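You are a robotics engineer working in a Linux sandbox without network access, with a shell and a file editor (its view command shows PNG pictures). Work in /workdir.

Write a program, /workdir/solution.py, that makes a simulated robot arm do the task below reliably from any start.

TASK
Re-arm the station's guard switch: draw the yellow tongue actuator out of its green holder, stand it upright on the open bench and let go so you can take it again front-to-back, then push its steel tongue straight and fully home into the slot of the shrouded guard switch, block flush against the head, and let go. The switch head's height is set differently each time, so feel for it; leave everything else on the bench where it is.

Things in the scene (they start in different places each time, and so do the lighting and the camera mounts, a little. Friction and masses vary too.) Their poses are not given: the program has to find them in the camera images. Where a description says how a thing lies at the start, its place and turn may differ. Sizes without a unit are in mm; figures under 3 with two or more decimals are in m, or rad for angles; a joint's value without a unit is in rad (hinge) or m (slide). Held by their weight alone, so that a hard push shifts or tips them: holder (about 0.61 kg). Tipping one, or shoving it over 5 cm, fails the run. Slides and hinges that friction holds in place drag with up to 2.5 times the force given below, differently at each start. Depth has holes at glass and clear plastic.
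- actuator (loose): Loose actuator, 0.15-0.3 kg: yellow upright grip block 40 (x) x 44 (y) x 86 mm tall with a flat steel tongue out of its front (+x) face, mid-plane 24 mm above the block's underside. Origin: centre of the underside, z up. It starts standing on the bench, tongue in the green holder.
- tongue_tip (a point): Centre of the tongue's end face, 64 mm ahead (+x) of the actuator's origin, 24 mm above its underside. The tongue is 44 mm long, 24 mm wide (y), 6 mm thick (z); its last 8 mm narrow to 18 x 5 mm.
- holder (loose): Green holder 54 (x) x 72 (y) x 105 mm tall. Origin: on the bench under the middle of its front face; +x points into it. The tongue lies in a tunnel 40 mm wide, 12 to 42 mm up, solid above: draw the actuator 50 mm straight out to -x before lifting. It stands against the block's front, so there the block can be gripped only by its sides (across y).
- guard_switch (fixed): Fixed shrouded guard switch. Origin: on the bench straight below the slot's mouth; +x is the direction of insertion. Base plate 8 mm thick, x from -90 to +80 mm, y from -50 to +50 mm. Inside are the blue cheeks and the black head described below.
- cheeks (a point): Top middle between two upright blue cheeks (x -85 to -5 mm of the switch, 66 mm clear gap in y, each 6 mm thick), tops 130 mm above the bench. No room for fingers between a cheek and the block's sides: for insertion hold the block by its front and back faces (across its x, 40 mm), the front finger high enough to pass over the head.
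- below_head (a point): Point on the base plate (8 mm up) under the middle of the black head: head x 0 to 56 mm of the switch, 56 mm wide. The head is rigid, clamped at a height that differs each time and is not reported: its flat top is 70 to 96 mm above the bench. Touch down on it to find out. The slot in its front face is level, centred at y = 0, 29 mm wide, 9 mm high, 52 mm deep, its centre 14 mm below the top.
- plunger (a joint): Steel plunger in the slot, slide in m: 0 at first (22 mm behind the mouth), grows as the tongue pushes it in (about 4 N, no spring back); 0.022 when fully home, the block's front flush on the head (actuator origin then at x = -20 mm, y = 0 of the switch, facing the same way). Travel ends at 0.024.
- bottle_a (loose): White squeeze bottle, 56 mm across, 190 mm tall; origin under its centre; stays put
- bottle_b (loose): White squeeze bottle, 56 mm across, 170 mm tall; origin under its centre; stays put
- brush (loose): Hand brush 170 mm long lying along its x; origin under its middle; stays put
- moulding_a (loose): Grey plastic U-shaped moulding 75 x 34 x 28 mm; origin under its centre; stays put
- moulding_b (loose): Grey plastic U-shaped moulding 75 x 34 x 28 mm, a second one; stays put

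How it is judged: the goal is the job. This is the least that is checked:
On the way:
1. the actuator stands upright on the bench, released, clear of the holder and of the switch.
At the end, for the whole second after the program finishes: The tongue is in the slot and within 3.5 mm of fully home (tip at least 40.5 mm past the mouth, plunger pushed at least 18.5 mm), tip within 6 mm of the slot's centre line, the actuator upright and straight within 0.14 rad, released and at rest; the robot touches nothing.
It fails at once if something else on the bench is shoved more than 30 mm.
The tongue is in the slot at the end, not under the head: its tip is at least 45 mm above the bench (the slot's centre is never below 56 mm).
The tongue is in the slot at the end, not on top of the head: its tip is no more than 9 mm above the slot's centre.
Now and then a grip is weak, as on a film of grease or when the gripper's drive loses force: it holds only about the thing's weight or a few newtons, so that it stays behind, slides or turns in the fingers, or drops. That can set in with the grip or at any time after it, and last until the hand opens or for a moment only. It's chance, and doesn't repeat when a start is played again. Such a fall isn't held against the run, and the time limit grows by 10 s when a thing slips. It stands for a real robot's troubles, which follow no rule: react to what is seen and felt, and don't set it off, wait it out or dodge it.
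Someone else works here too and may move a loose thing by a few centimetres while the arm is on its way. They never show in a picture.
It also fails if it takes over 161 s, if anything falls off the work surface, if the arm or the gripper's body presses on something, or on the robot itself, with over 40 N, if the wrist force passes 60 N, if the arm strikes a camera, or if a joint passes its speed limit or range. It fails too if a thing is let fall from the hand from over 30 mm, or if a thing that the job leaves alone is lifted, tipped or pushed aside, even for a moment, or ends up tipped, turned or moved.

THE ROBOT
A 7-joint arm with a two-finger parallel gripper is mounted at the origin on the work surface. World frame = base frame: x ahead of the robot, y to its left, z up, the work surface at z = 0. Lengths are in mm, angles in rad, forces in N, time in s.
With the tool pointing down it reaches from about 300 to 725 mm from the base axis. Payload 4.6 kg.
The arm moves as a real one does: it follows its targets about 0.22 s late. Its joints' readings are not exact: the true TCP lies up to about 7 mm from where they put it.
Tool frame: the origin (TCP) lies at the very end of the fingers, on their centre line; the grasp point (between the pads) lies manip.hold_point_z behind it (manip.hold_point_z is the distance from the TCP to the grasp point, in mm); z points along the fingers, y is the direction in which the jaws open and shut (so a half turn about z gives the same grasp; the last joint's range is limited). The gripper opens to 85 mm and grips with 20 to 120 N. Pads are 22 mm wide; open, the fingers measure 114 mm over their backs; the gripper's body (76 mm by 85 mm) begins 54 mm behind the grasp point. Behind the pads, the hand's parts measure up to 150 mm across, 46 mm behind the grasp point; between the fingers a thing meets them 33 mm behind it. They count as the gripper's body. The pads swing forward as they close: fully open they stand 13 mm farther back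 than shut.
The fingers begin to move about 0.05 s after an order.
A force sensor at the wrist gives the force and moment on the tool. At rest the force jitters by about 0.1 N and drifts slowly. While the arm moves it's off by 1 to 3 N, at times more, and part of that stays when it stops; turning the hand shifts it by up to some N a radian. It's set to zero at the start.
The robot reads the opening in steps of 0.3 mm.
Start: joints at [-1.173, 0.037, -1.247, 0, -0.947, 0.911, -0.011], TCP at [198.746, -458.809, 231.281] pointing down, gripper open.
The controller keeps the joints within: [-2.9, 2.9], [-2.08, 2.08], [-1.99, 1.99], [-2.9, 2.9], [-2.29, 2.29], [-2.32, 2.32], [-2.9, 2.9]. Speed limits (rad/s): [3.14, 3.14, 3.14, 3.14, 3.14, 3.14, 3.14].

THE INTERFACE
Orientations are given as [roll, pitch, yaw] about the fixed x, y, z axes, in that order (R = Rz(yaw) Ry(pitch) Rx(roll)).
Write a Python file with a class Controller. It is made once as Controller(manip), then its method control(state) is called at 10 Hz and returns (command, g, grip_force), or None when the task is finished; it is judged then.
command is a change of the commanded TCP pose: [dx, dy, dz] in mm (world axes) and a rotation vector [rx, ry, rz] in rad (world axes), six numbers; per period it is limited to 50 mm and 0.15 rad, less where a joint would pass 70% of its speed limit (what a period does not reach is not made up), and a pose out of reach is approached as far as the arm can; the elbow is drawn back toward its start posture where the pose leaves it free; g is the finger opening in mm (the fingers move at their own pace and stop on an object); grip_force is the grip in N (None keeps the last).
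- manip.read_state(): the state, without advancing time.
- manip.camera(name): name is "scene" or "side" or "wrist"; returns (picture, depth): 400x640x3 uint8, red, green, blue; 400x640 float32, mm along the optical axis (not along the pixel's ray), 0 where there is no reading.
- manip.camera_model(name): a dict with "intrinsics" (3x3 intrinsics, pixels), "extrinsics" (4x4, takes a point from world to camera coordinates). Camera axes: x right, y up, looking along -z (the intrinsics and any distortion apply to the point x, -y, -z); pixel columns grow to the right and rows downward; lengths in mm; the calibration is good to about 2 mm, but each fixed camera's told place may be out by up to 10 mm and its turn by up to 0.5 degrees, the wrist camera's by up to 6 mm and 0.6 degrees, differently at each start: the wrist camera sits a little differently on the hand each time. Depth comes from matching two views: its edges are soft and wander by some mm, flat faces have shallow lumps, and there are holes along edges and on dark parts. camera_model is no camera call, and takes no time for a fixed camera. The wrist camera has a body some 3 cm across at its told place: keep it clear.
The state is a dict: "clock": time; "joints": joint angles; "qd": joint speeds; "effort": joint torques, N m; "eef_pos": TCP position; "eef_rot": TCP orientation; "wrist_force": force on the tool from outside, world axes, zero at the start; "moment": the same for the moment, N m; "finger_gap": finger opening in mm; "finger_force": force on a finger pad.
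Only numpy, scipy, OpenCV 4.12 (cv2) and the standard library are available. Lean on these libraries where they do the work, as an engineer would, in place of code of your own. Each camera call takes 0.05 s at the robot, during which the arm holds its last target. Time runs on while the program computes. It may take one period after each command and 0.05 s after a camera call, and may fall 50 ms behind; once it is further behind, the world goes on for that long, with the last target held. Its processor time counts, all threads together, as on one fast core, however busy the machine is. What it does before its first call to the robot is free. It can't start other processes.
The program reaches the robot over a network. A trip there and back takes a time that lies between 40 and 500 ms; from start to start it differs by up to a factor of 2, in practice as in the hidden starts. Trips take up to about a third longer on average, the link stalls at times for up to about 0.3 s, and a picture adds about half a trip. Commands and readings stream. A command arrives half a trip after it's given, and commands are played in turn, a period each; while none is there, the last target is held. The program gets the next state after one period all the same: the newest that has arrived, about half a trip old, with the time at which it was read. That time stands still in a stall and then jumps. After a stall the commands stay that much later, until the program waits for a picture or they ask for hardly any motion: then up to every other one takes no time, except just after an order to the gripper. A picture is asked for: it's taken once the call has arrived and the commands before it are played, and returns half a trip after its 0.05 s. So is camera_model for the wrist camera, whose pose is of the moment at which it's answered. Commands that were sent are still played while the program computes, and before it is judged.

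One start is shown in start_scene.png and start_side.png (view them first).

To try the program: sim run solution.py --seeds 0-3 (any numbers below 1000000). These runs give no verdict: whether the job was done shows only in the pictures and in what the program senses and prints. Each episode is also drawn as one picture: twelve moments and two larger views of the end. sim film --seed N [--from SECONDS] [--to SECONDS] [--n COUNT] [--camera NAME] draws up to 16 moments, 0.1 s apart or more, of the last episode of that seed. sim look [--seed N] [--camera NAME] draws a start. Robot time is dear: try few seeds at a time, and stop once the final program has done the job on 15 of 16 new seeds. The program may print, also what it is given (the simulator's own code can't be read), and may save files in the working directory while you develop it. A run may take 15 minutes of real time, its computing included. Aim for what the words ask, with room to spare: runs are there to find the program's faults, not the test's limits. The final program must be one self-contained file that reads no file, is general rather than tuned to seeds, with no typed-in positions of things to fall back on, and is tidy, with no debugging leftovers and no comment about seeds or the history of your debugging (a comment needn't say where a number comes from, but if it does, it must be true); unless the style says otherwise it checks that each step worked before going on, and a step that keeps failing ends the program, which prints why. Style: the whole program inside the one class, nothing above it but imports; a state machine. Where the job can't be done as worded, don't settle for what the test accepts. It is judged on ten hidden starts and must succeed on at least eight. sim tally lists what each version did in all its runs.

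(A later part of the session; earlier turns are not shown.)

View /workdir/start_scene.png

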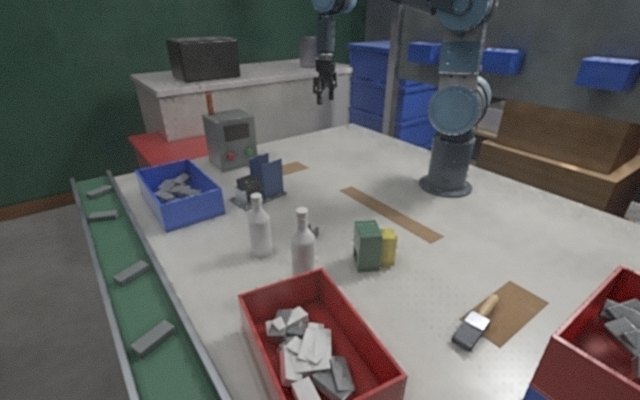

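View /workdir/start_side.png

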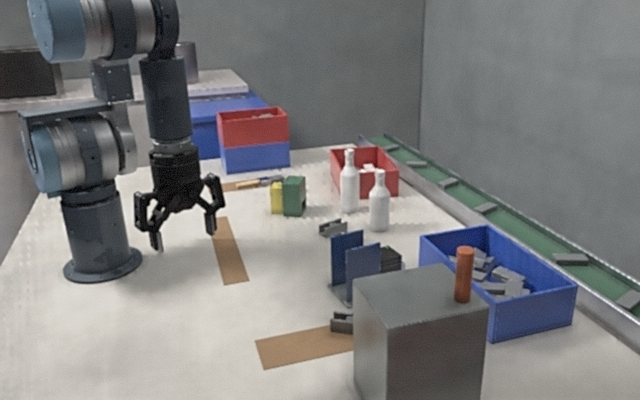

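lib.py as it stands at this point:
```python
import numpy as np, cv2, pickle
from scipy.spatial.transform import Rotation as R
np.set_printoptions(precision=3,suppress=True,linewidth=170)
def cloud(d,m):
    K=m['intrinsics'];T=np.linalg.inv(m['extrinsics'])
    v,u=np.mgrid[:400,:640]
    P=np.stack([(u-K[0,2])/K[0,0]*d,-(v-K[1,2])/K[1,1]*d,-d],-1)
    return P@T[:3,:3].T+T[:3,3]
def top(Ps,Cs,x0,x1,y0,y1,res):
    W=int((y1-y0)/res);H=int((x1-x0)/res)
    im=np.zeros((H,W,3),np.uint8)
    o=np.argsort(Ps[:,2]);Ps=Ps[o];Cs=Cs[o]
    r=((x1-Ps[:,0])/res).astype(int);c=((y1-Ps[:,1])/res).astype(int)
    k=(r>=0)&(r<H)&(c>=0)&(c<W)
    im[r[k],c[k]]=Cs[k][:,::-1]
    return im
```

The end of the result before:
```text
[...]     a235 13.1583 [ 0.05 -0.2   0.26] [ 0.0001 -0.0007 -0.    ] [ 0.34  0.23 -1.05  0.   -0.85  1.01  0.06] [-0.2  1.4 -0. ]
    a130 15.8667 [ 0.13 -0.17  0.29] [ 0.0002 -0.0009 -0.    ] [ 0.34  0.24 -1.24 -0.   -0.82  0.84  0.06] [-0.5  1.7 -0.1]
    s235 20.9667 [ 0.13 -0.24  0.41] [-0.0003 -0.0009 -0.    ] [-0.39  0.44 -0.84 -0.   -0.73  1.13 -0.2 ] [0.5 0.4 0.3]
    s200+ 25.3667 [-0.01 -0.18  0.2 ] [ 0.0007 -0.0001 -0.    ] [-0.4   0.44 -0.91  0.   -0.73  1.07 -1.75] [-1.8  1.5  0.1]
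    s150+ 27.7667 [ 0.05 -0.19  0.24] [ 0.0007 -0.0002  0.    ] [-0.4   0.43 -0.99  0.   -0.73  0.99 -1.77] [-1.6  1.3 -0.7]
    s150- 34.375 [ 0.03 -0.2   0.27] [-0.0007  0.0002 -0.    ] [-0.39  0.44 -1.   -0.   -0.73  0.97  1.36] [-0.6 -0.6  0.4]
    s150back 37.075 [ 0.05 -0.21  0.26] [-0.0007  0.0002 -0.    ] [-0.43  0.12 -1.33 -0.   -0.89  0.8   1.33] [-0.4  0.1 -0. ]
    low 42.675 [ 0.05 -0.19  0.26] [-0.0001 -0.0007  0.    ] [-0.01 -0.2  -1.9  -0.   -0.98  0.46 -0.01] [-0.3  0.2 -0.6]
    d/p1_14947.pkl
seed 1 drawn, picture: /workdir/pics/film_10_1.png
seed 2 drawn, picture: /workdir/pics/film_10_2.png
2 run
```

```bash
cd /workdir; python3 - <<'E'
from lib import *
for q in (1,2):
    log,sh=pickle.load(open(f'd/q{q}.pkl','rb'))
    for st,p,r,g in log[-50:-5]: print(round(st['clock'],2),round(p[2],2),st['eef_pos'],st['wrist_force'].round(1),st['moment'].round(2))
    if q==1:
        for st,p,r,g in log[4:30]: print(round(st['clock'],2),g,st['finger_gap'],st['finger_force'])
    ims=[s[1][0][...,::-1] for s in sh[:9]]
    ds=[cv2.applyColorMap(((cloud(s[1][1],s[2])[...,2]*4+40)%256).astype(np.uint8),cv2.COLORMAP_JET)*(s[1][1]>0)[...,None] for s in sh]
    ims=[s[1][0][...,::-1] for s in sh]
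    rows=[]
    for r in ([0,1,2],[3,4,5],[7,8,9])[q-1:]: rows+=[np.hstack([ims[i] for i in r]),np.hstack([ds[i] for i in r])]
    cv2.imwrite(f'm{q}.png',np.vstack(rows))
E
```

View /workdir/m1.png

View /workdir/m2.png

```text
43.58 3.4 [400.047  -0.19    4.987] [1.2 3.1 0.1] [ 0.03 -0.02  0.05]
43.68 3.2 [400.051  -0.196   4.79 ] [1.1 3.1 0.4] [ 0.01 -0.02  0.05]
43.78 3.0 [400.047  -0.196   4.586] [1.2 3.4 0.3] [ 0.01 -0.02  0.04]
43.88 2.8 [400.044  -0.195   4.385] [1.2 3.1 0.2] [ 0.02 -0.02  0.05]
43.98 2.6 [400.051  -0.195   4.188] [1.2 3.3 0.2] [ 0.02 -0.02  0.06]
44.08 2.4 [400.056  -0.191   3.988] [1.2 3.  0.4] [ 0.01 -0.02  0.05]
44.18 2.2 [400.047  -0.196   3.785] [1.  3.2 0.4] [ 0.04 -0.02  0.06]
44.28 2.0 [400.057  -0.195   3.591] [1.1 3.1 0.1] [ 0.02 -0.02  0.06]
44.38 1.8 [400.054  -0.195   3.388] [1.1 3.2 0.3] [ 0.02 -0.02  0.05]
44.48 1.6 [400.048  -0.201   3.189] [1.2 2.9 0.2] [ 0.01 -0.02  0.06]
44.58 1.4 [400.053  -0.201   2.989] [1.2 3.  0.4] [ 0.03 -0.02  0.05]
44.68 1.2 [400.05   -0.193   2.786] [1.1 3.  0.1] [ 0.02 -0.02  0.05]
44.78 1.0 [400.063  -0.191   2.602] [0.8 2.9 2. ] [0.01 0.03 0.04]
44.88 1.0 [400.064  -0.189   2.537] [-0.6  3.   7.9] [-0.    0.29  0.05]
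44.98 1.0 [400.075  -0.2     2.508] [-1.7  2.8 13.9] [0.01 0.53 0.06]
45.08 1.0 [400.079  -0.195   2.48 ] [-3.3  3.1 19.9] [-0.    0.81  0.05]
45.18 1.0 [400.082  -0.201   2.448] [-4.5  2.9 26. ] [-0.02  1.07  0.06]
45.28 1.0 [400.091  -0.199   2.43 ] [-5.9  3.1 32.5] [-0.02  1.34  0.05]
45.38 1.0 [400.092  -0.201   2.417] [-7.   3.1 36.8] [-0.    1.54  0.06]
45.48 1.0 [400.093  -0.203   2.41 ] [-7.4  3.  38.7] [0.01 1.67 0.06]
45.58 1.0 [400.098  -0.203   2.404] [-7.8  2.8 39.5] [-0.    1.72  0.05]
45.68 1.0 [400.097  -0.202   2.404] [-7.8  2.8 40. ] [0.01 1.74 0.06]
45.78 1.0 [400.1    -0.2     2.406] [-7.8  2.9 39.8] [0.02 1.73 0.06]
45.88 1.0 [400.096  -0.196   2.405] [-7.9  2.7 39.8] [0.01 1.74 0.06]
45.98 1.0 [400.095  -0.195   2.405] [-8.   3.  39.8] [0.01 1.75 0.06]
46.08 1.2 [400.099  -0.196   2.408] [-8.1  3.  40. ] [0.01 1.75 0.05]
46.18 1.4 [400.098  -0.203   2.404] [-7.9  2.8 40. ] [0.01 1.76 0.05]
46.28 1.6 [400.102  -0.203   2.411] [-7.7  3.  39.9] [0.02 1.75 0.06]
46.38 1.8 [400.102  -0.195   2.405] [-7.9  3.1 39.8] [0.01 1.75 0.07]
46.48 2.0 [400.093  -0.203   2.404] [-7.9  3.  40. ] [-0.    1.75  0.06]
46.58 2.2 [400.091  -0.196   2.404] [-8.   3.  39.9] [0.01 1.74 0.06]
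46.68 2.4 [400.095  -0.197   2.405] [-8.1  3.  39.9] [0.01 1.74 0.06]
46.78 2.6 [400.102  -0.194   2.408] [-8.1  2.9 38.5] [-0.    1.79  0.06]
46.88 2.8 [400.106  -0.2     2.418] [-8.5  2.6 36.8] [0.   1.86 0.07]
46.98 3.0 [400.109  -0.202   2.423] [-8.9  3.  35.3] [0.01 1.93 0.06]
47.08 3.2 [400.095  -0.198   2.426] [-8.2  3.1 32.6] [0.01 1.79 0.07]
47.18 3.4 [400.095  -0.193   2.439] [-7.   2.6 29. ] [0.   1.58 0.07]
47.28 3.6 [400.098  -0.196   2.467] [-5.9  3.1 24.4] [-0.    1.33  0.07]
47.38 3.8 [400.091  -0.194   2.484] [-4.5  2.9 19.5] [-0.    1.07  0.06]
47.48 4.0 [400.081  -0.198   2.504] [-3.3  2.9 14.5] [-0.01  0.8   0.06]
47.58 4.2 [400.073  -0.191   2.524] [-2.1  2.8 10.2] [-0.    0.58  0.06]
47.68 4.4 [400.074  -0.196   2.557] [-0.8  3.1  6.2] [0.01 0.35 0.05]
47.78 4.6 [400.059  -0.196   2.601] [0.5 2.9 2.1] [0.01 0.06 0.05]
47.88 4.8 [400.031  -0.202   2.882] [1.2 2.9 0.3] [ 0.02 -0.02  0.06]
47.98 5.0 [399.985  -0.198   3.383] [1.3 3.  0.4] [ 0.03 -0.02  0.05]
1.38 85 85.43999999999998 0.0
1.48 85 84.90599999999999 0.0
1.57 40 84.90599999999999 0.0
2.61 40 84.90599999999999 0.0
2.71 40 84.90599999999999 0.0
2.81 40 84.90599999999999 0.0
2.91 40 84.90599999999999 0.0
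3.01 40 72.89099999999999 0.0
3.11 40 58.473 0.0
3.21 40 43.520999999999994 0.0
3.31 40 40.05 0.0
3.41 40 40.05 0.0
3.51 40 40.05 0.0
3.61 40 40.05 0.0
3.71 40 40.05 0.0
3.81 40 40.05 0.0
3.91 0 40.05 0.0
4.93 0 40.05 0.0
5.03 0 40.05 0.0
5.13 0 40.05 0.0
5.23 0 40.05 0.0
5.33 0 26.7 0.0
5.43 0 11.748 0.0
5.53 0 0.26699999999999996 0.0
5.63 0 0.0 0.0
5.73 0 0.0 0.0
49.28 3.2 [400.05   -0.179   5.089] [-0.2  1.2  0.1] [ 0.   -0.02  0.  ]
49.38 3.0 [400.04   -0.183   4.882] [-0.1  1.  -0.1] [-0.01  0.    0.01]
49.48 2.8 [400.042  -0.184   4.684] [-0.2  1.3 -0.2] [-0.   -0.01 -0.01]
49.58 2.6 [400.038  -0.185   4.484] [ 0.1  1.1 -0. ] [-0.01 -0.01 -0.  ]
49.68 2.4 [400.041  -0.181   4.284] [-0.1  1.2  0.1] [-0.01 -0.   -0.02]
49.78 2.2 [400.052  -0.187   4.088] [-0.2  1.1 -0.1] [ 0.   -0.01 -0.  ]
49.88 2.0 [400.05   -0.182   3.886] [-0.1  1.3  0.2] [-0.   -0.01 -0.  ]
49.98 1.8 [400.05   -0.183   3.691] [0.2 1.1 0.1] [-0.01 -0.02 -0.01]
50.08 1.6 [400.047  -0.19    3.488] [-0.2  1.2 -0.1] [-0.   -0.01  0.  ]
50.18 1.4 [400.039  -0.187   3.284] [-0.2  1.1  0.1] [-0.    0.   -0.01]
50.28 1.2 [400.046  -0.183   3.085] [-0.1  1.2  0.2] [-0.01  0.   -0.  ]
50.38 1.0 [400.053  -0.187   2.895] [-0.2  1.3  0. ] [ 0.   -0.01  0.01]
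50.48 0.8 [400.045  -0.191   2.686] [-0.1  1.1  0.3] [-0.   -0.02  0.01]
50.58 0.8 [400.064  -0.186   2.571] [-1.1  1.1  4.8] [-0.02  0.15 -0.01]
50.68 0.8 [400.069  -0.187   2.523] [-2.5  1.3 10.8] [-0.02  0.42 -0.  ]
50.78 0.8 [400.064  -0.193   2.493] [-3.8  1.1 17. ] [-0.03  0.68  0.  ]
50.88 0.8 [400.08   -0.188   2.469] [-5.2  1.1 22.7] [-0.03  0.94  0.  ]
50.98 0.8 [400.081  -0.187   2.439] [-6.2  1.2 28.9] [-0.02  1.21 -0.01]
51.08 0.8 [400.091  -0.195   2.423] [-7.9  1.3 35.3] [-0.03  1.48  0.01]
51.18 0.8 [400.09   -0.191   2.397] [-9.2  1.2 41.2] [-0.01  1.74  0.  ]
51.28 0.8 [400.092  -0.191   2.385] [-9.8  1.3 44. ] [-0.02  1.91  0.  ]
51.38 0.8 [400.1    -0.185   2.386] [-10.2   1.3  45.4] [-0.02  1.99  0.01]
51.48 0.8 [400.091  -0.19    2.379] [-10.6   1.3  45.9] [-0.02  1.99  0.  ]
51.58 0.8 [400.094  -0.189   2.381] [-10.5   1.6  45.9] [-0.01  2.02 -0.01]
51.68 0.8 [400.102  -0.193   2.383] [-10.5   1.3  46. ] [-0.02  2.02  0.02]
51.78 1.0 [400.104  -0.196   2.384] [-10.4   1.2  46. ] [0.   2.03 0.  ]
51.88 1.2 [400.098  -0.192   2.382] [-10.6   1.2  46.1] [-0.01  2.02  0.  ]
51.98 1.4 [400.101  -0.192   2.38 ] [-10.5   1.2  46. ] [-0.02  2.02 -0.  ]
52.08 1.6 [400.105  -0.188   2.385] [-10.6   1.1  46.2] [-0.    2.03  0.  ]
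52.18 1.8 [400.104  -0.189   2.383] [-10.5   1.1  46.1] [-0.02  2.01  0.  ]
52.28 2.0 [400.099  -0.19    2.381] [-10.4   1.2  46. ] [0.   2.02 0.01]
52.38 2.2 [400.097  -0.192   2.38 ] [-10.6   1.3  46. ] [-0.02  2.03 -0.  ]
52.48 2.4 [400.101  -0.185   2.39 ] [-10.8   1.4  45. ] [-0.01  2.06  0.01]
52.58 2.6 [400.099  -0.195   2.389] [-10.8   1.2  44. ] [-0.01  2.11 -0.01]
52.68 2.8 [400.108  -0.193   2.399] [-11.4   1.3  42.2] [-0.03  2.17  0.01]
52.78 3.0 [400.108  -0.19    2.404] [-11.5   1.1  40.3] [-0.02  2.23 -0.01]
52.88 3.2 [400.107  -0.191   2.416] [-11.1   1.1  37.8] [-0.02  2.14 -0.01]
52.98 3.4 [400.092  -0.185   2.414] [-9.8  1.  34.4] [-0.02  1.91 -0.  ]
53.08 3.6 [400.1    -0.191   2.436] [-8.8  1.3 30.7] [-0.02  1.68  0.  ]
53.18 3.8 [400.09   -0.187   2.453] [-7.6  1.3 26.5] [-0.03  1.45  0.  ]
53.28 4.0 [400.09   -0.197   2.471] [-6.3  1.1 21.5] [-0.02  1.17  0.  ]
53.38 4.2 [400.081  -0.191   2.496] [-5.1  1.4 16.7] [-0.03  0.92 -0.  ]
53.48 4.4 [400.073  -0.187   2.516] [-3.7  1.1 12.2] [-0.02  0.67 -0.  ]
53.58 4.6 [400.074  -0.19    2.548] [-2.5  1.4  7.8] [-0.02  0.45 -0.02]
53.68 4.8 [400.068  -0.186   2.578] [-1.4  1.3  3.8] [-0.02  0.25 -0.  ]
```

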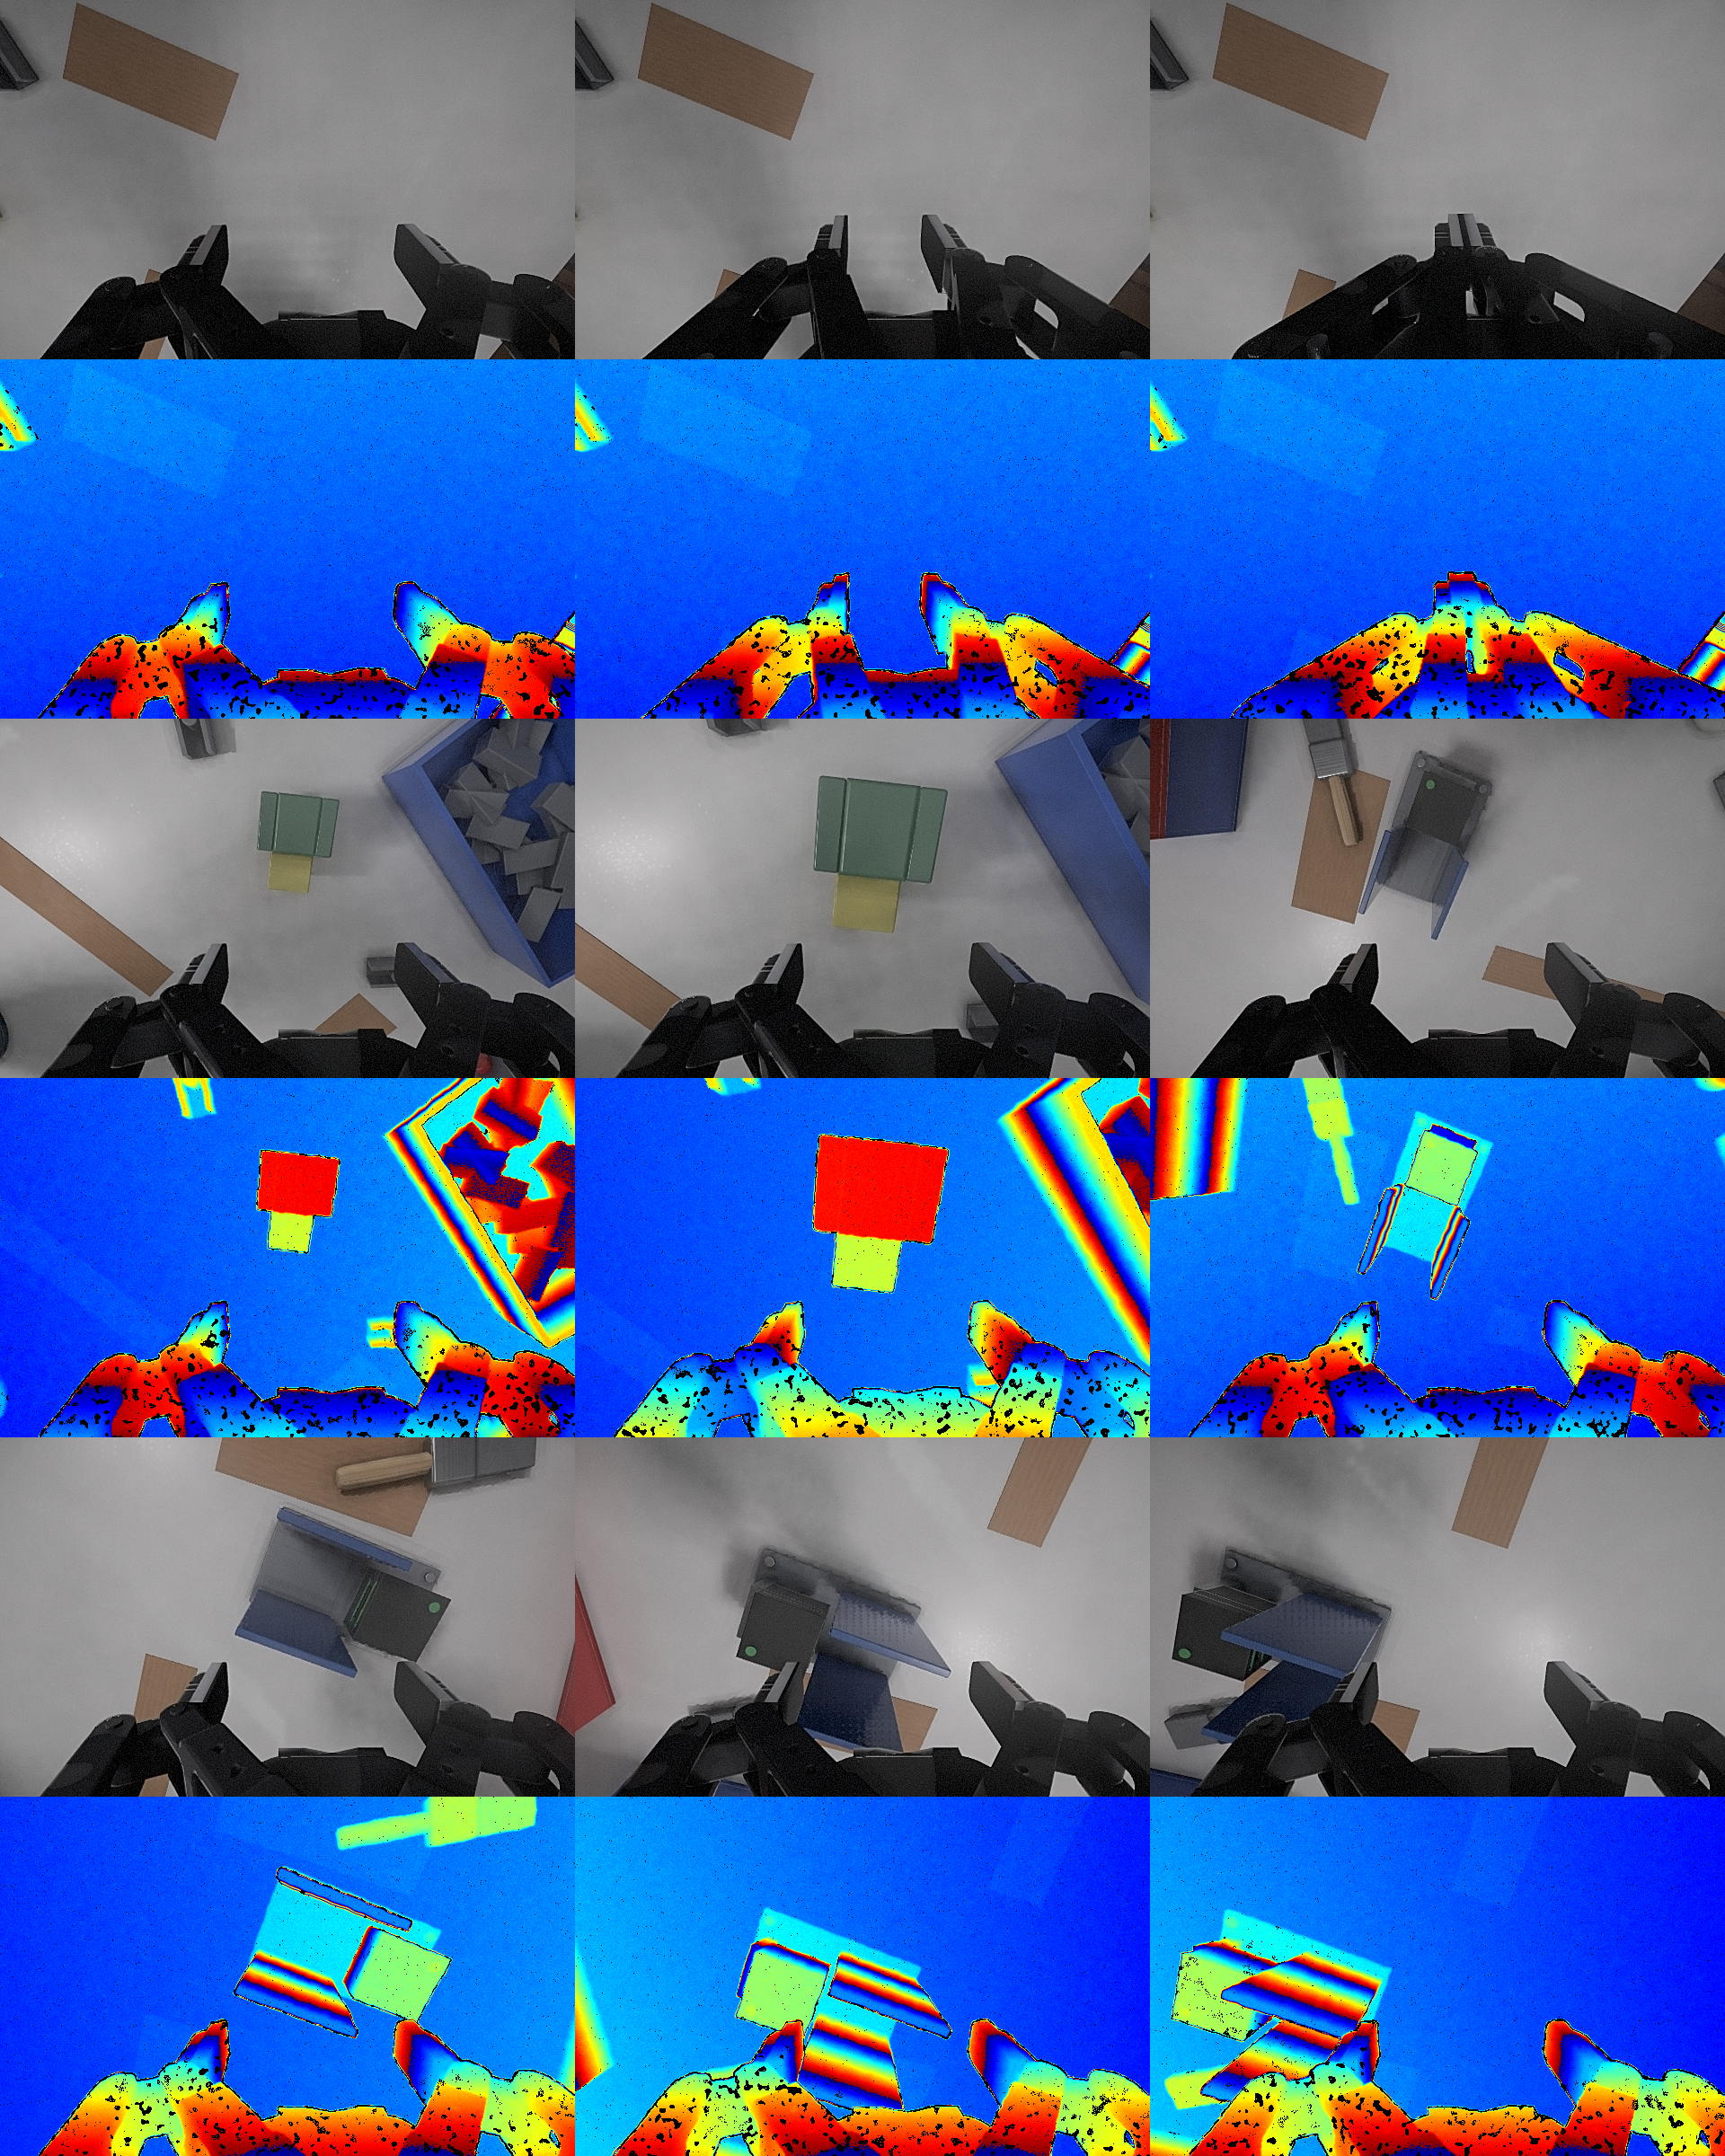

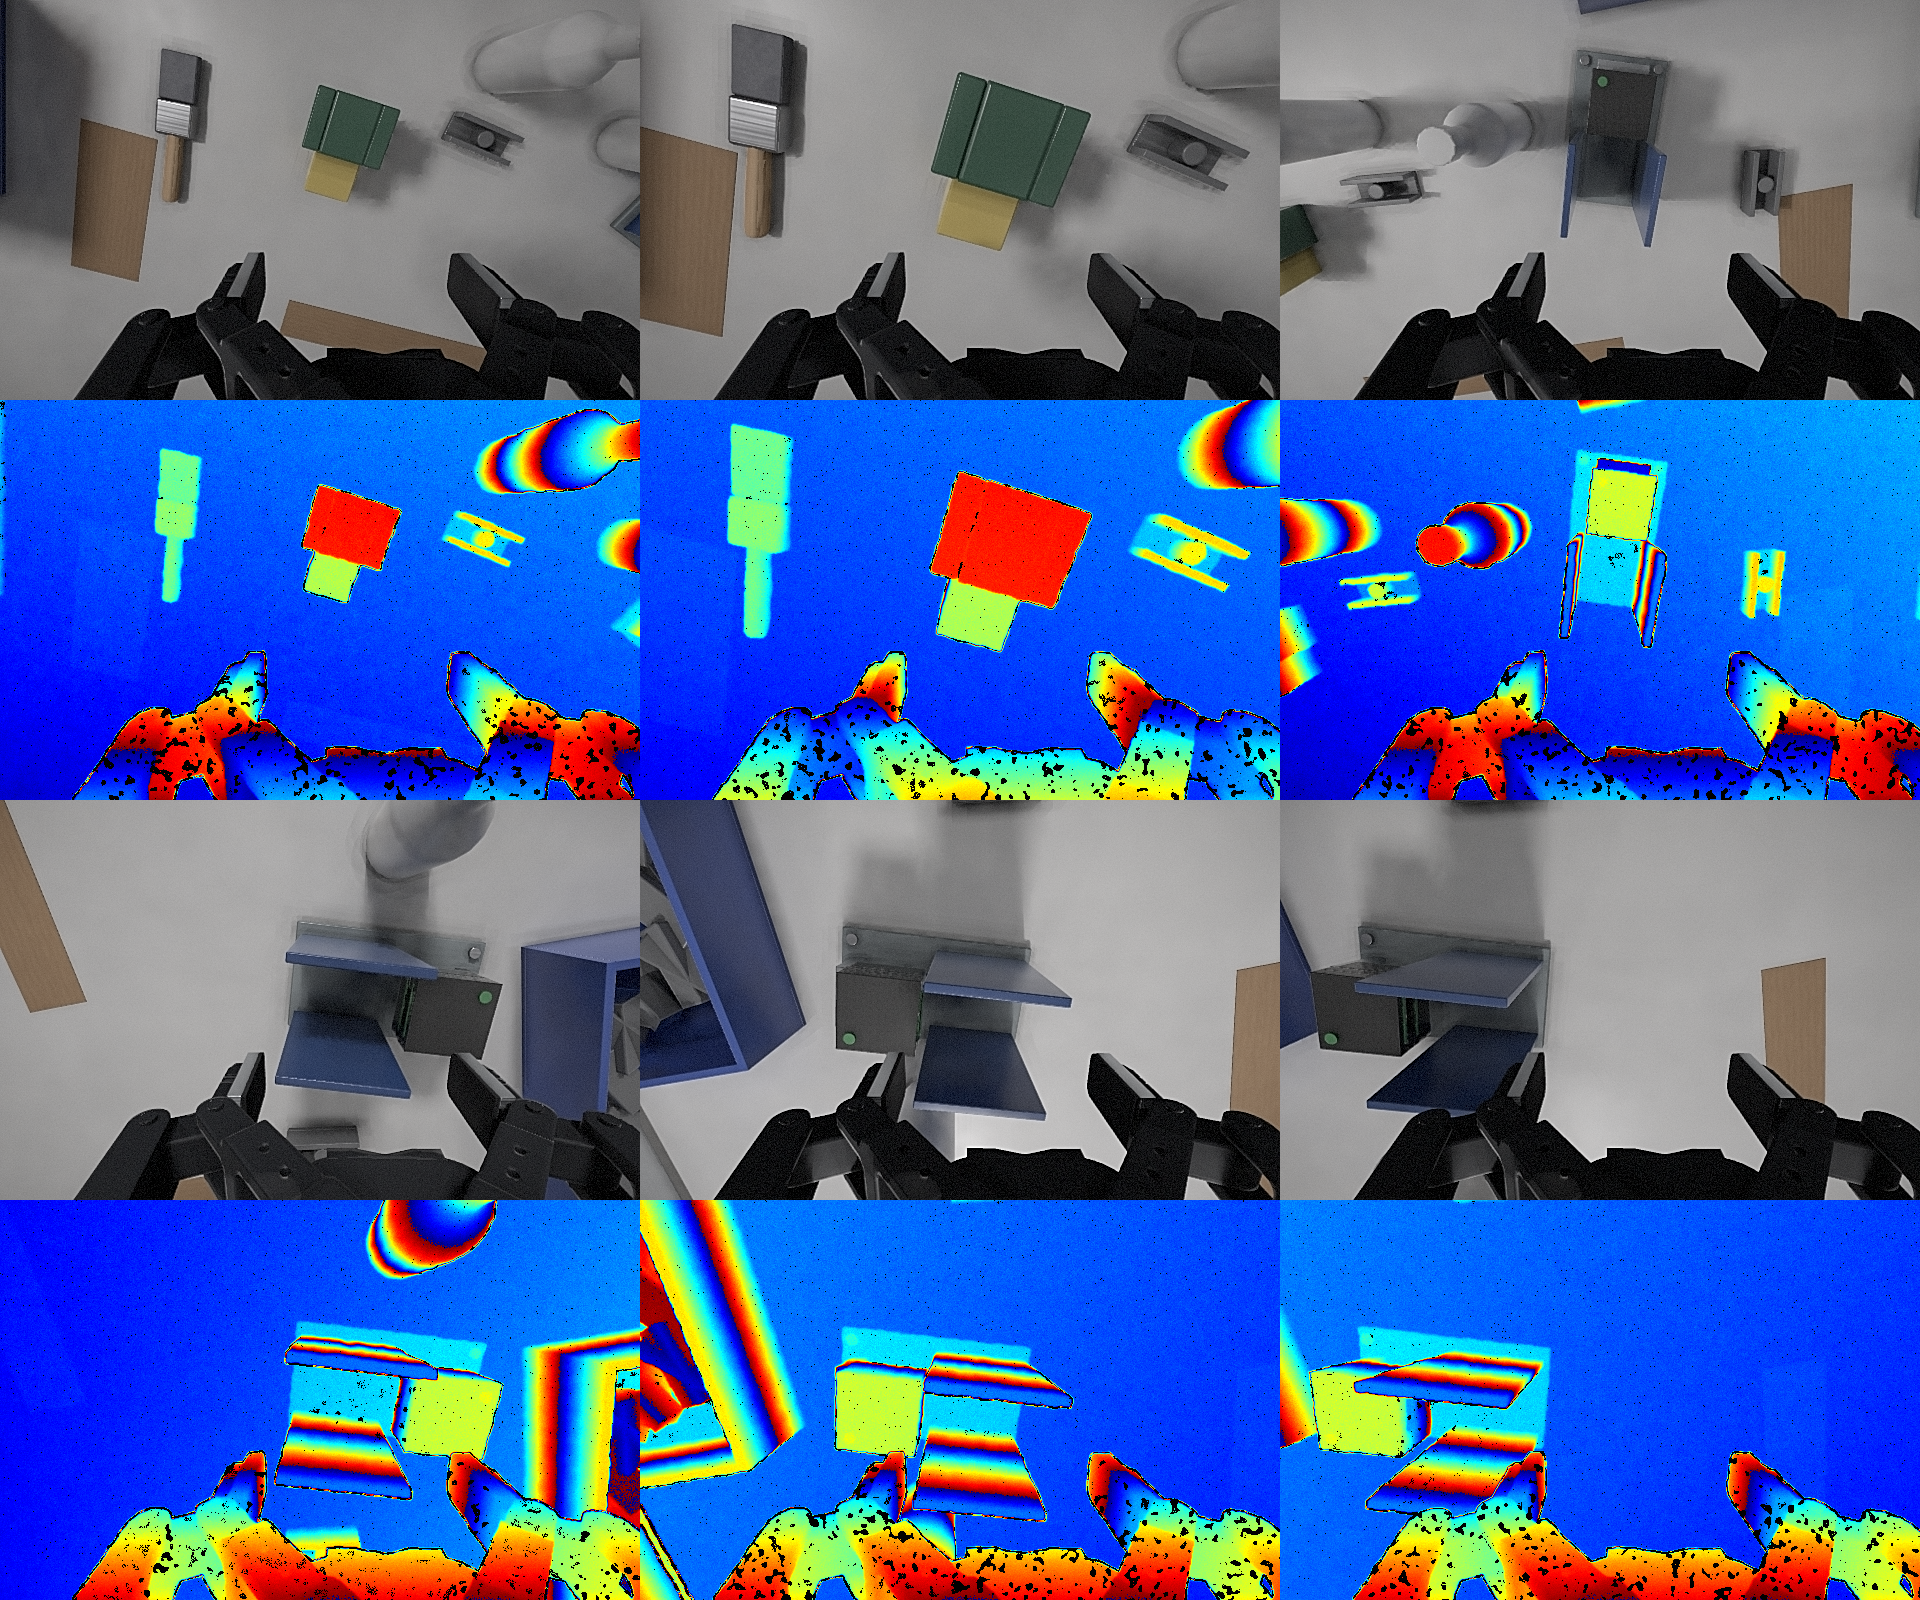

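```bash
cd /workdir; cat > t2.py <<'E'
from lib import *
def Tof(st):
    T=np.eye(4);T[:3,:3]=R.from_euler('xyz',st['eef_rot']).as_matrix();T[:3,3]=st['eef_pos'];return T
rows=[]
for q in (1,2):
    log,sh=pickle.load(open(f'd/q{q}.pkl','rb'));row=[]
    for n,(im,d),m,st in sh:
        P=cloud(d,m);T=Tof(st);Q=(P-T[:3,3])@T[:3,:3]
        b=P[(d>0)&(abs(P[...,2])<15)][::10];k=np.ones(len(b),bool)
        for t in (4,2,1,1):
            A=np.c_[b[:,:2]-T[:2,3],np.ones(len(b))];c=np.linalg.lstsq(A[k],b[k,2],rcond=None)[0];e=b[:,2]-A@c;k=abs(e)<t
        print(q,n,'plane',(c*[1000,1000,1]).round(2),e[k].std().round(2))
        L=R.align_vectors([[0,0,1]],[[-c[0],-c[1],1]])[0].as_matrix();W=(P-T[:3,3])@L.T+T[:3,3];h=W[...,2]-c[2]
        if n in('open','half','shut'):
            k=(d>0)&(d<200)&(Q[...,2]>-55);F=Q[k];C=im[k]
            for a,b_ in ((1,2),(0,2)):
                img=np.full((400,600 if a==1 else 240,3),255,np.uint8)
                u=(F[:,a]*5+(300 if a==1 else 120)).astype(int);v=(F[:,2]*5+300).astype(int);kk=(u>=0)&(u<img.shape[1])&(v<400)
                img[v[kk],u[kk]]=C[kk];img[300]=(0,0,255);img[:,300 if a==1 else 175]=(0,0,255)
                if n!='half':row.append(img)
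            continue
        hsv=cv2.cvtColor(im,cv2.COLOR_RGB2HSV)
        near=(d>0)&(np.linalg.norm(W[...,:2]-T[:2,3],axis=-1)<230)
        if n[0]=='a': ks=dict(blk=abs(h-86)<4,hold=abs(h-105)<4)
        else:
            kk=near&(h>66)&(h<100)&(hsv[...,1]<60)&(hsv[...,2]<70);hh=np.median(h[kk]);ks=dict(head=abs(h-hh)<3,cheek=(abs(h-130)<3))
        for nn,k in ks.items():
            k=k&near;_,l,s,_=cv2.connectedComponentsWithStats(cv2.morphologyEx(k.astype(np.uint8),cv2.MORPH_OPEN,np.ones((4,4) if nn!='cheek' else (1,1))));k=(l==1+s[1:,4].argmax())&k
            r=cv2.minAreaRect(W[k][:,:2].astype(np.float32));print('      ',nn,np.r_[r[0],r[1],r[2]].round(1),'h',np.median(h[k]).round(2))
    rows.append(np.hstack(row))
cv2.imwrite('m1.png',np.vstack(rows))
E
python3 t2.py
```

View /workdir/m1.png

```text
1 open plane [  5.23 -10.59   4.26] 0.52
1 half plane [  5.26 -10.68   4.23] 0.52
1 shut plane [  5.24 -10.51   4.25] 0.52
1 a235 plane [ 7.83 -6.72  5.03] 0.52
       blk [ 572.1 -207.    38.1   41.3   37.2] h 86.02
       hold [ 610.7 -177.9   53.    69.3   38.2] h 104.85
1 a130 plane [ 6.86 -6.49  4.57] 0.5
       blk [ 571.4 -207.8   38.3   42.3   38.4] h 86.02
       hold [ 611.  -177.9   54.    70.8   38.4] h 104.87
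1 s235 plane [9.66 8.22 4.37] 0.52
       head [485.3 342.   53.8  54.7  87.4] h 81.65
       cheek [415.2 382.3   5.9  78.5  86.8] h 129.57
1 s200+ plane [10.04  3.6   4.4 ] 0.52
       head [484.7 335.7  54.6  56.8  86.9] h 81.67
       cheek [413.8 376.    5.2  79.2  86.9] h 129.62
1 s150+ plane [9.86 3.41 4.17] 0.51
       head [484.9 336.2  55.   57.7  87.2] h 81.67
       cheek [413.7 376.2   5.8  79.3  87.2] h 129.72
1 s150- plane [14.51  8.42  4.23] 0.51
       head [492.2 342.1  56.7  54.7  87.3] h 81.71
       cheek [417.9 309.5   7.   79.7  86.6] h 129.61
1 s150back plane [14.29  9.57  3.6 ] 0.5
       head [491.5 343.6  58.   55.8  86.5] h 81.72
       cheek [418.  310.9   8.7  79.8  88.5] h 129.53
1 low plane [9.99 0.45 3.29] 0.49
       head [403.7 -39.3  17.2  19.4  83.6] h 87.55
Traceback (most recent call last):
  File "/workdir/t2.py", line 28, in <module>
    k=k&near;_,l,s,_=cv2.connectedComponentsWithStats(cv2.morphologyEx(k.astype(np.uint8),cv2.MORPH_OPEN,np.ones((4,4) if nn!='cheek' else (1,1))));k=(l==1+s[1:,4].argmax())&k
                                                                                                                                                            ~~~~~~~~~~~~~~^^
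ValueError: attempt to get argmax of an empty sequence
```

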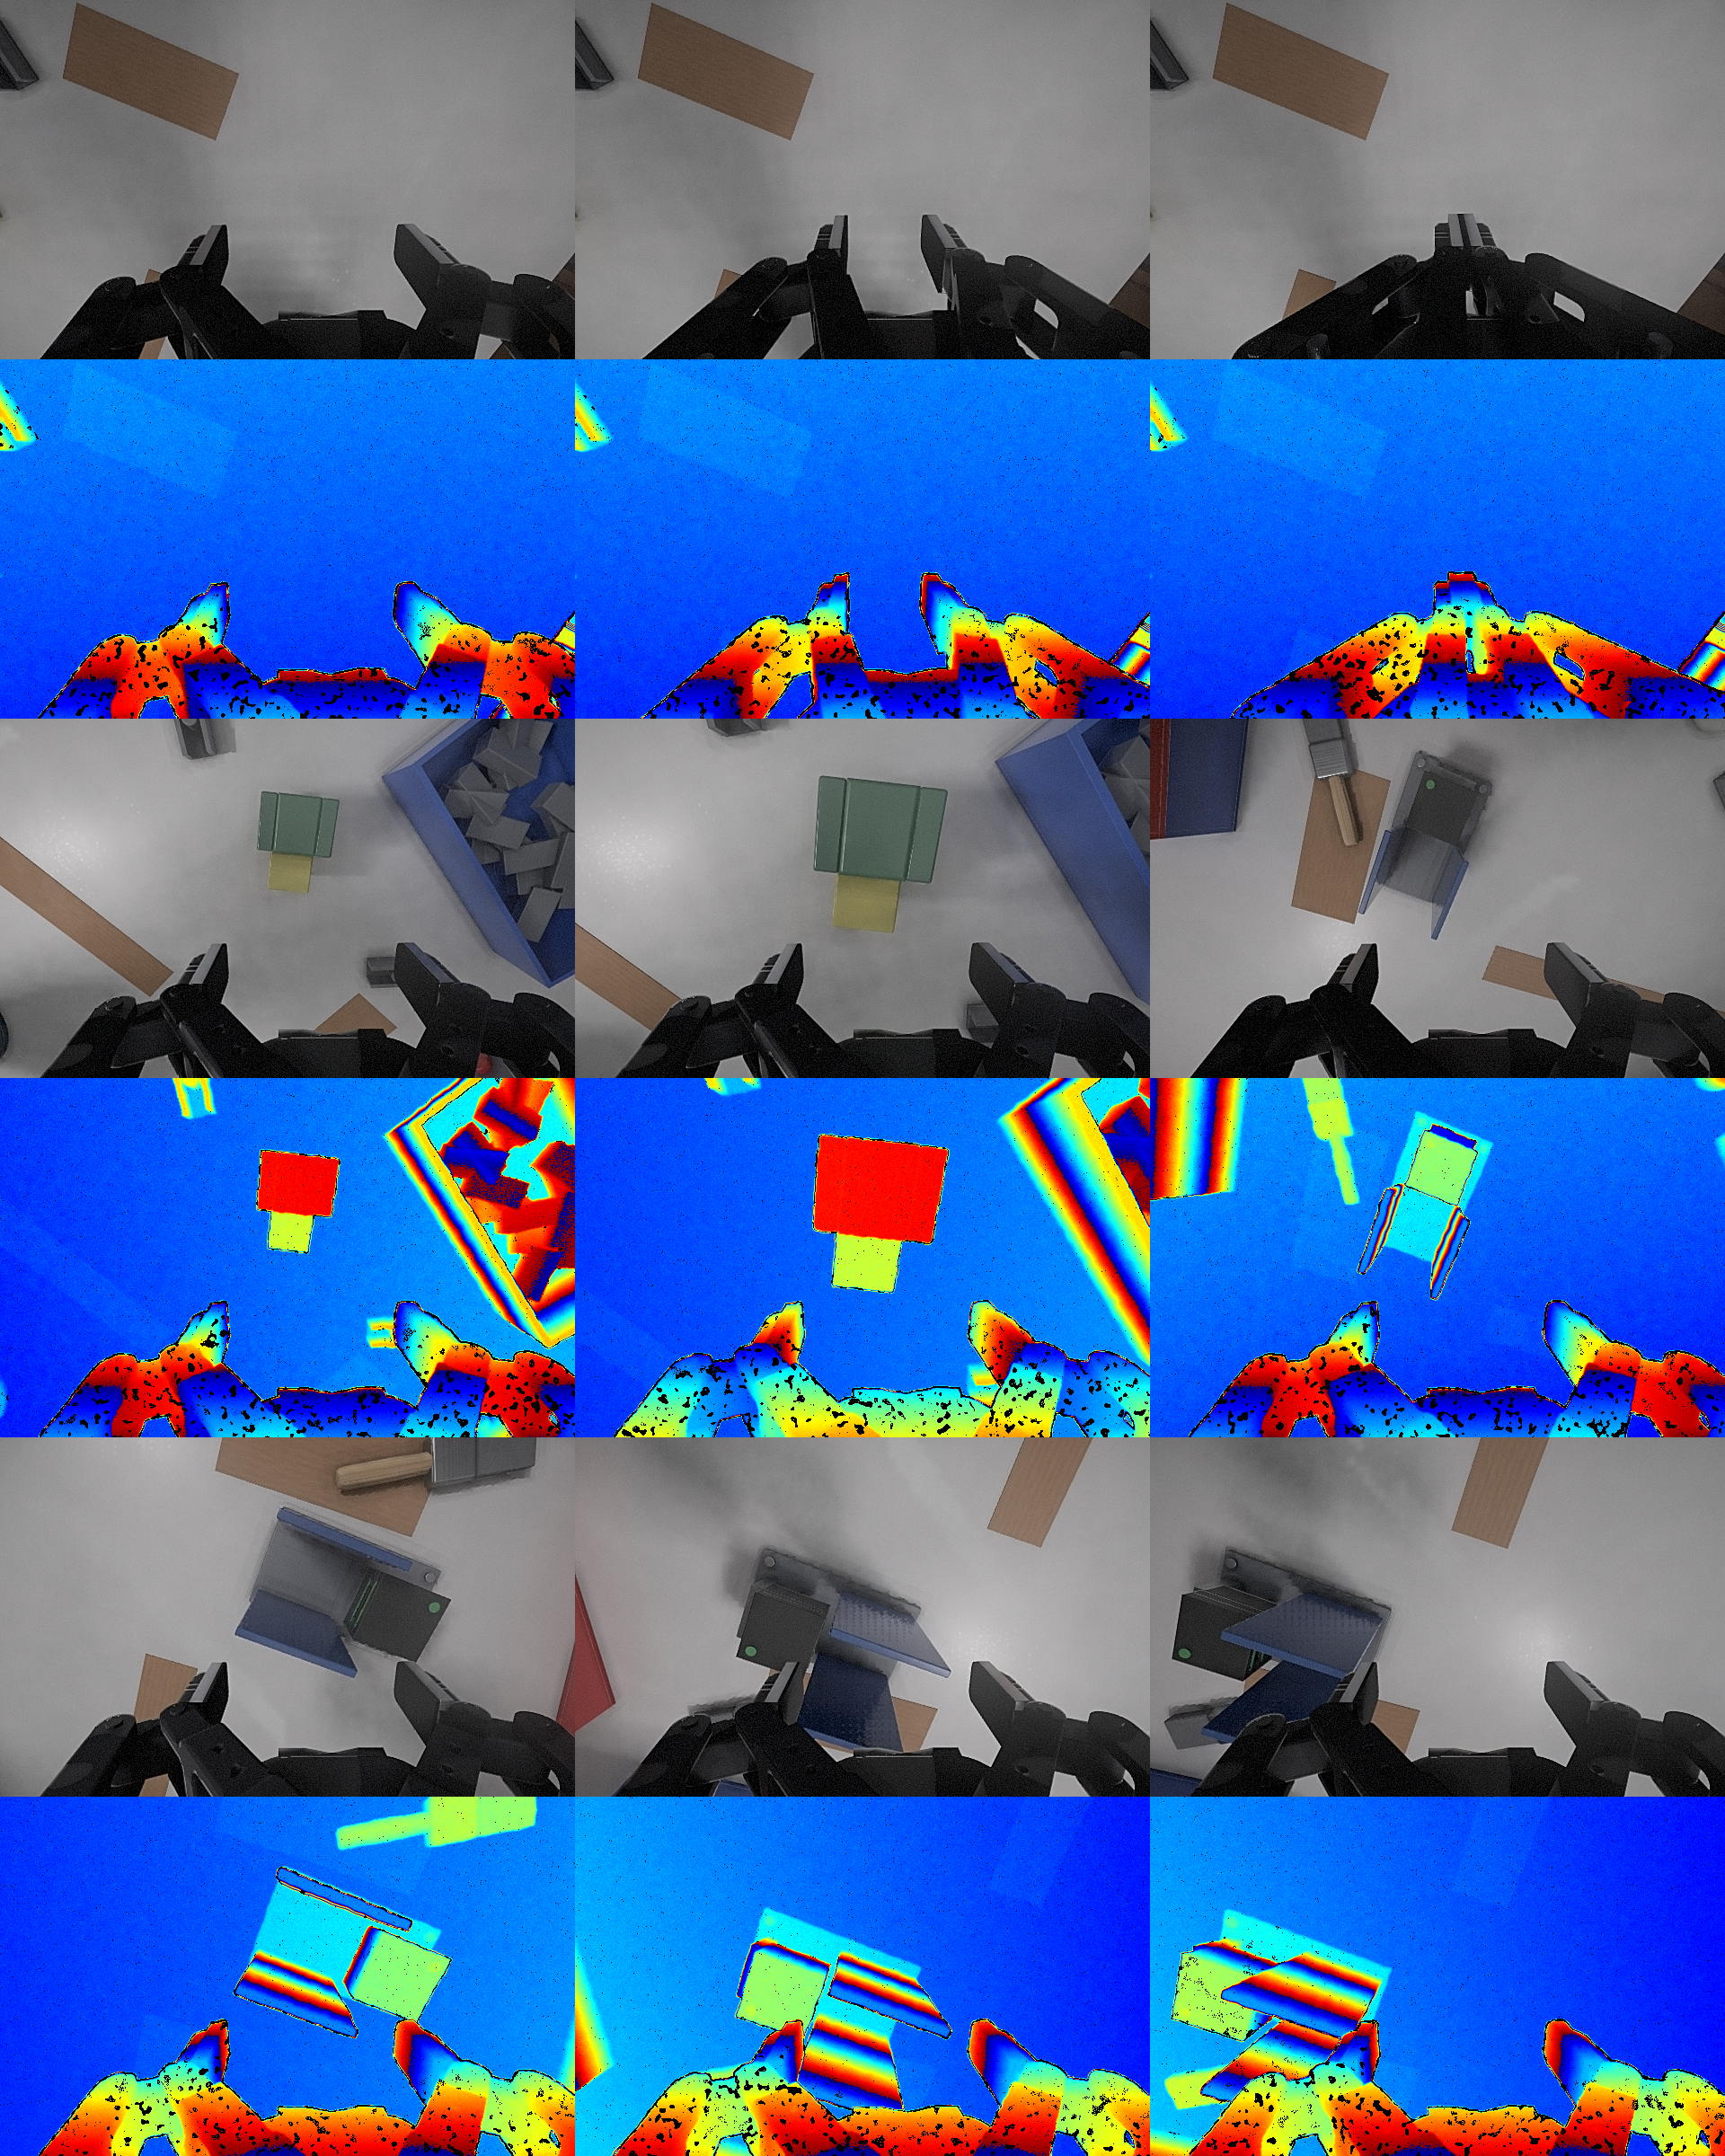

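```bash
cd /workdir; sed -i "s/^        hsv=cv2/        if n=='low': continue\n        hsv=cv2/; s/m1.png/m3.png/" t2.py; python3 t2.py | tail -28
```

View /workdir/m3.png

```text
       head [491.5 343.6  58.   55.8  86.5] h 81.72
       cheek [418.  310.9   8.7  79.8  88.5] h 129.53
1 low plane [9.99 0.45 3.29] 0.49
2 open plane [ -0.26 -16.03   2.81] 0.52
2 half plane [ -0.25 -16.03   2.82] 0.52
2 shut plane [ -0.3  -15.95   2.82] 0.52
2 a235 plane [15.06 -1.74  3.18] 0.52
       blk [530.7 200.9  38.2  42.5   0.4] h 85.94
       hold [579.5 199.2  70.   52.9  89.8] h 104.79
2 a130 plane [14.91 -1.23  2.87] 0.51
       blk [530.6 200.8  43.2  38.7  88.7] h 85.96
       hold [580.1 199.5  71.2  54.2  89.8] h 104.79
2 s235 plane [ 11.45 -11.7    3.64] 0.52
       head [ 646.3 -250.1   53.8   54.2   72.3] h 86.38
       cheek [ 566.8 -261.4    6.3   79.2   72.1] h 129.54
2 s200+ plane [15.18 -7.08  3.38] 0.51
       head [ 650.4 -253.4   55.5   57.3   73. ] h 86.45
       cheek [ 591.3 -196.3    6.5   78.2   71.7] h 129.73
2 s150+ plane [14.62 -7.06  3.06] 0.51
       head [ 650.3 -253.8   56.1   57.3   73.5] h 86.37
       cheek [ 591.6 -196.5    6.4   79.5   72.1] h 129.75
2 s150- plane [ 6.79 -7.14  3.47] 0.5
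       head [ 650.5 -246.1   56.7   55.1   72.3] h 86.36
       cheek [ 570.5 -258.9    6.9   78.7   71.9] h 129.58
2 s150back plane [ 6.69 -7.79  2.84] 0.51
       head [ 650.3 -246.1   57.6   57.    72.4] h 86.4
       cheek [ 570.8 -259.     6.5   81.    72.3] h 129.63
2 low plane [12.96 -6.83  1.78] 0.49
```

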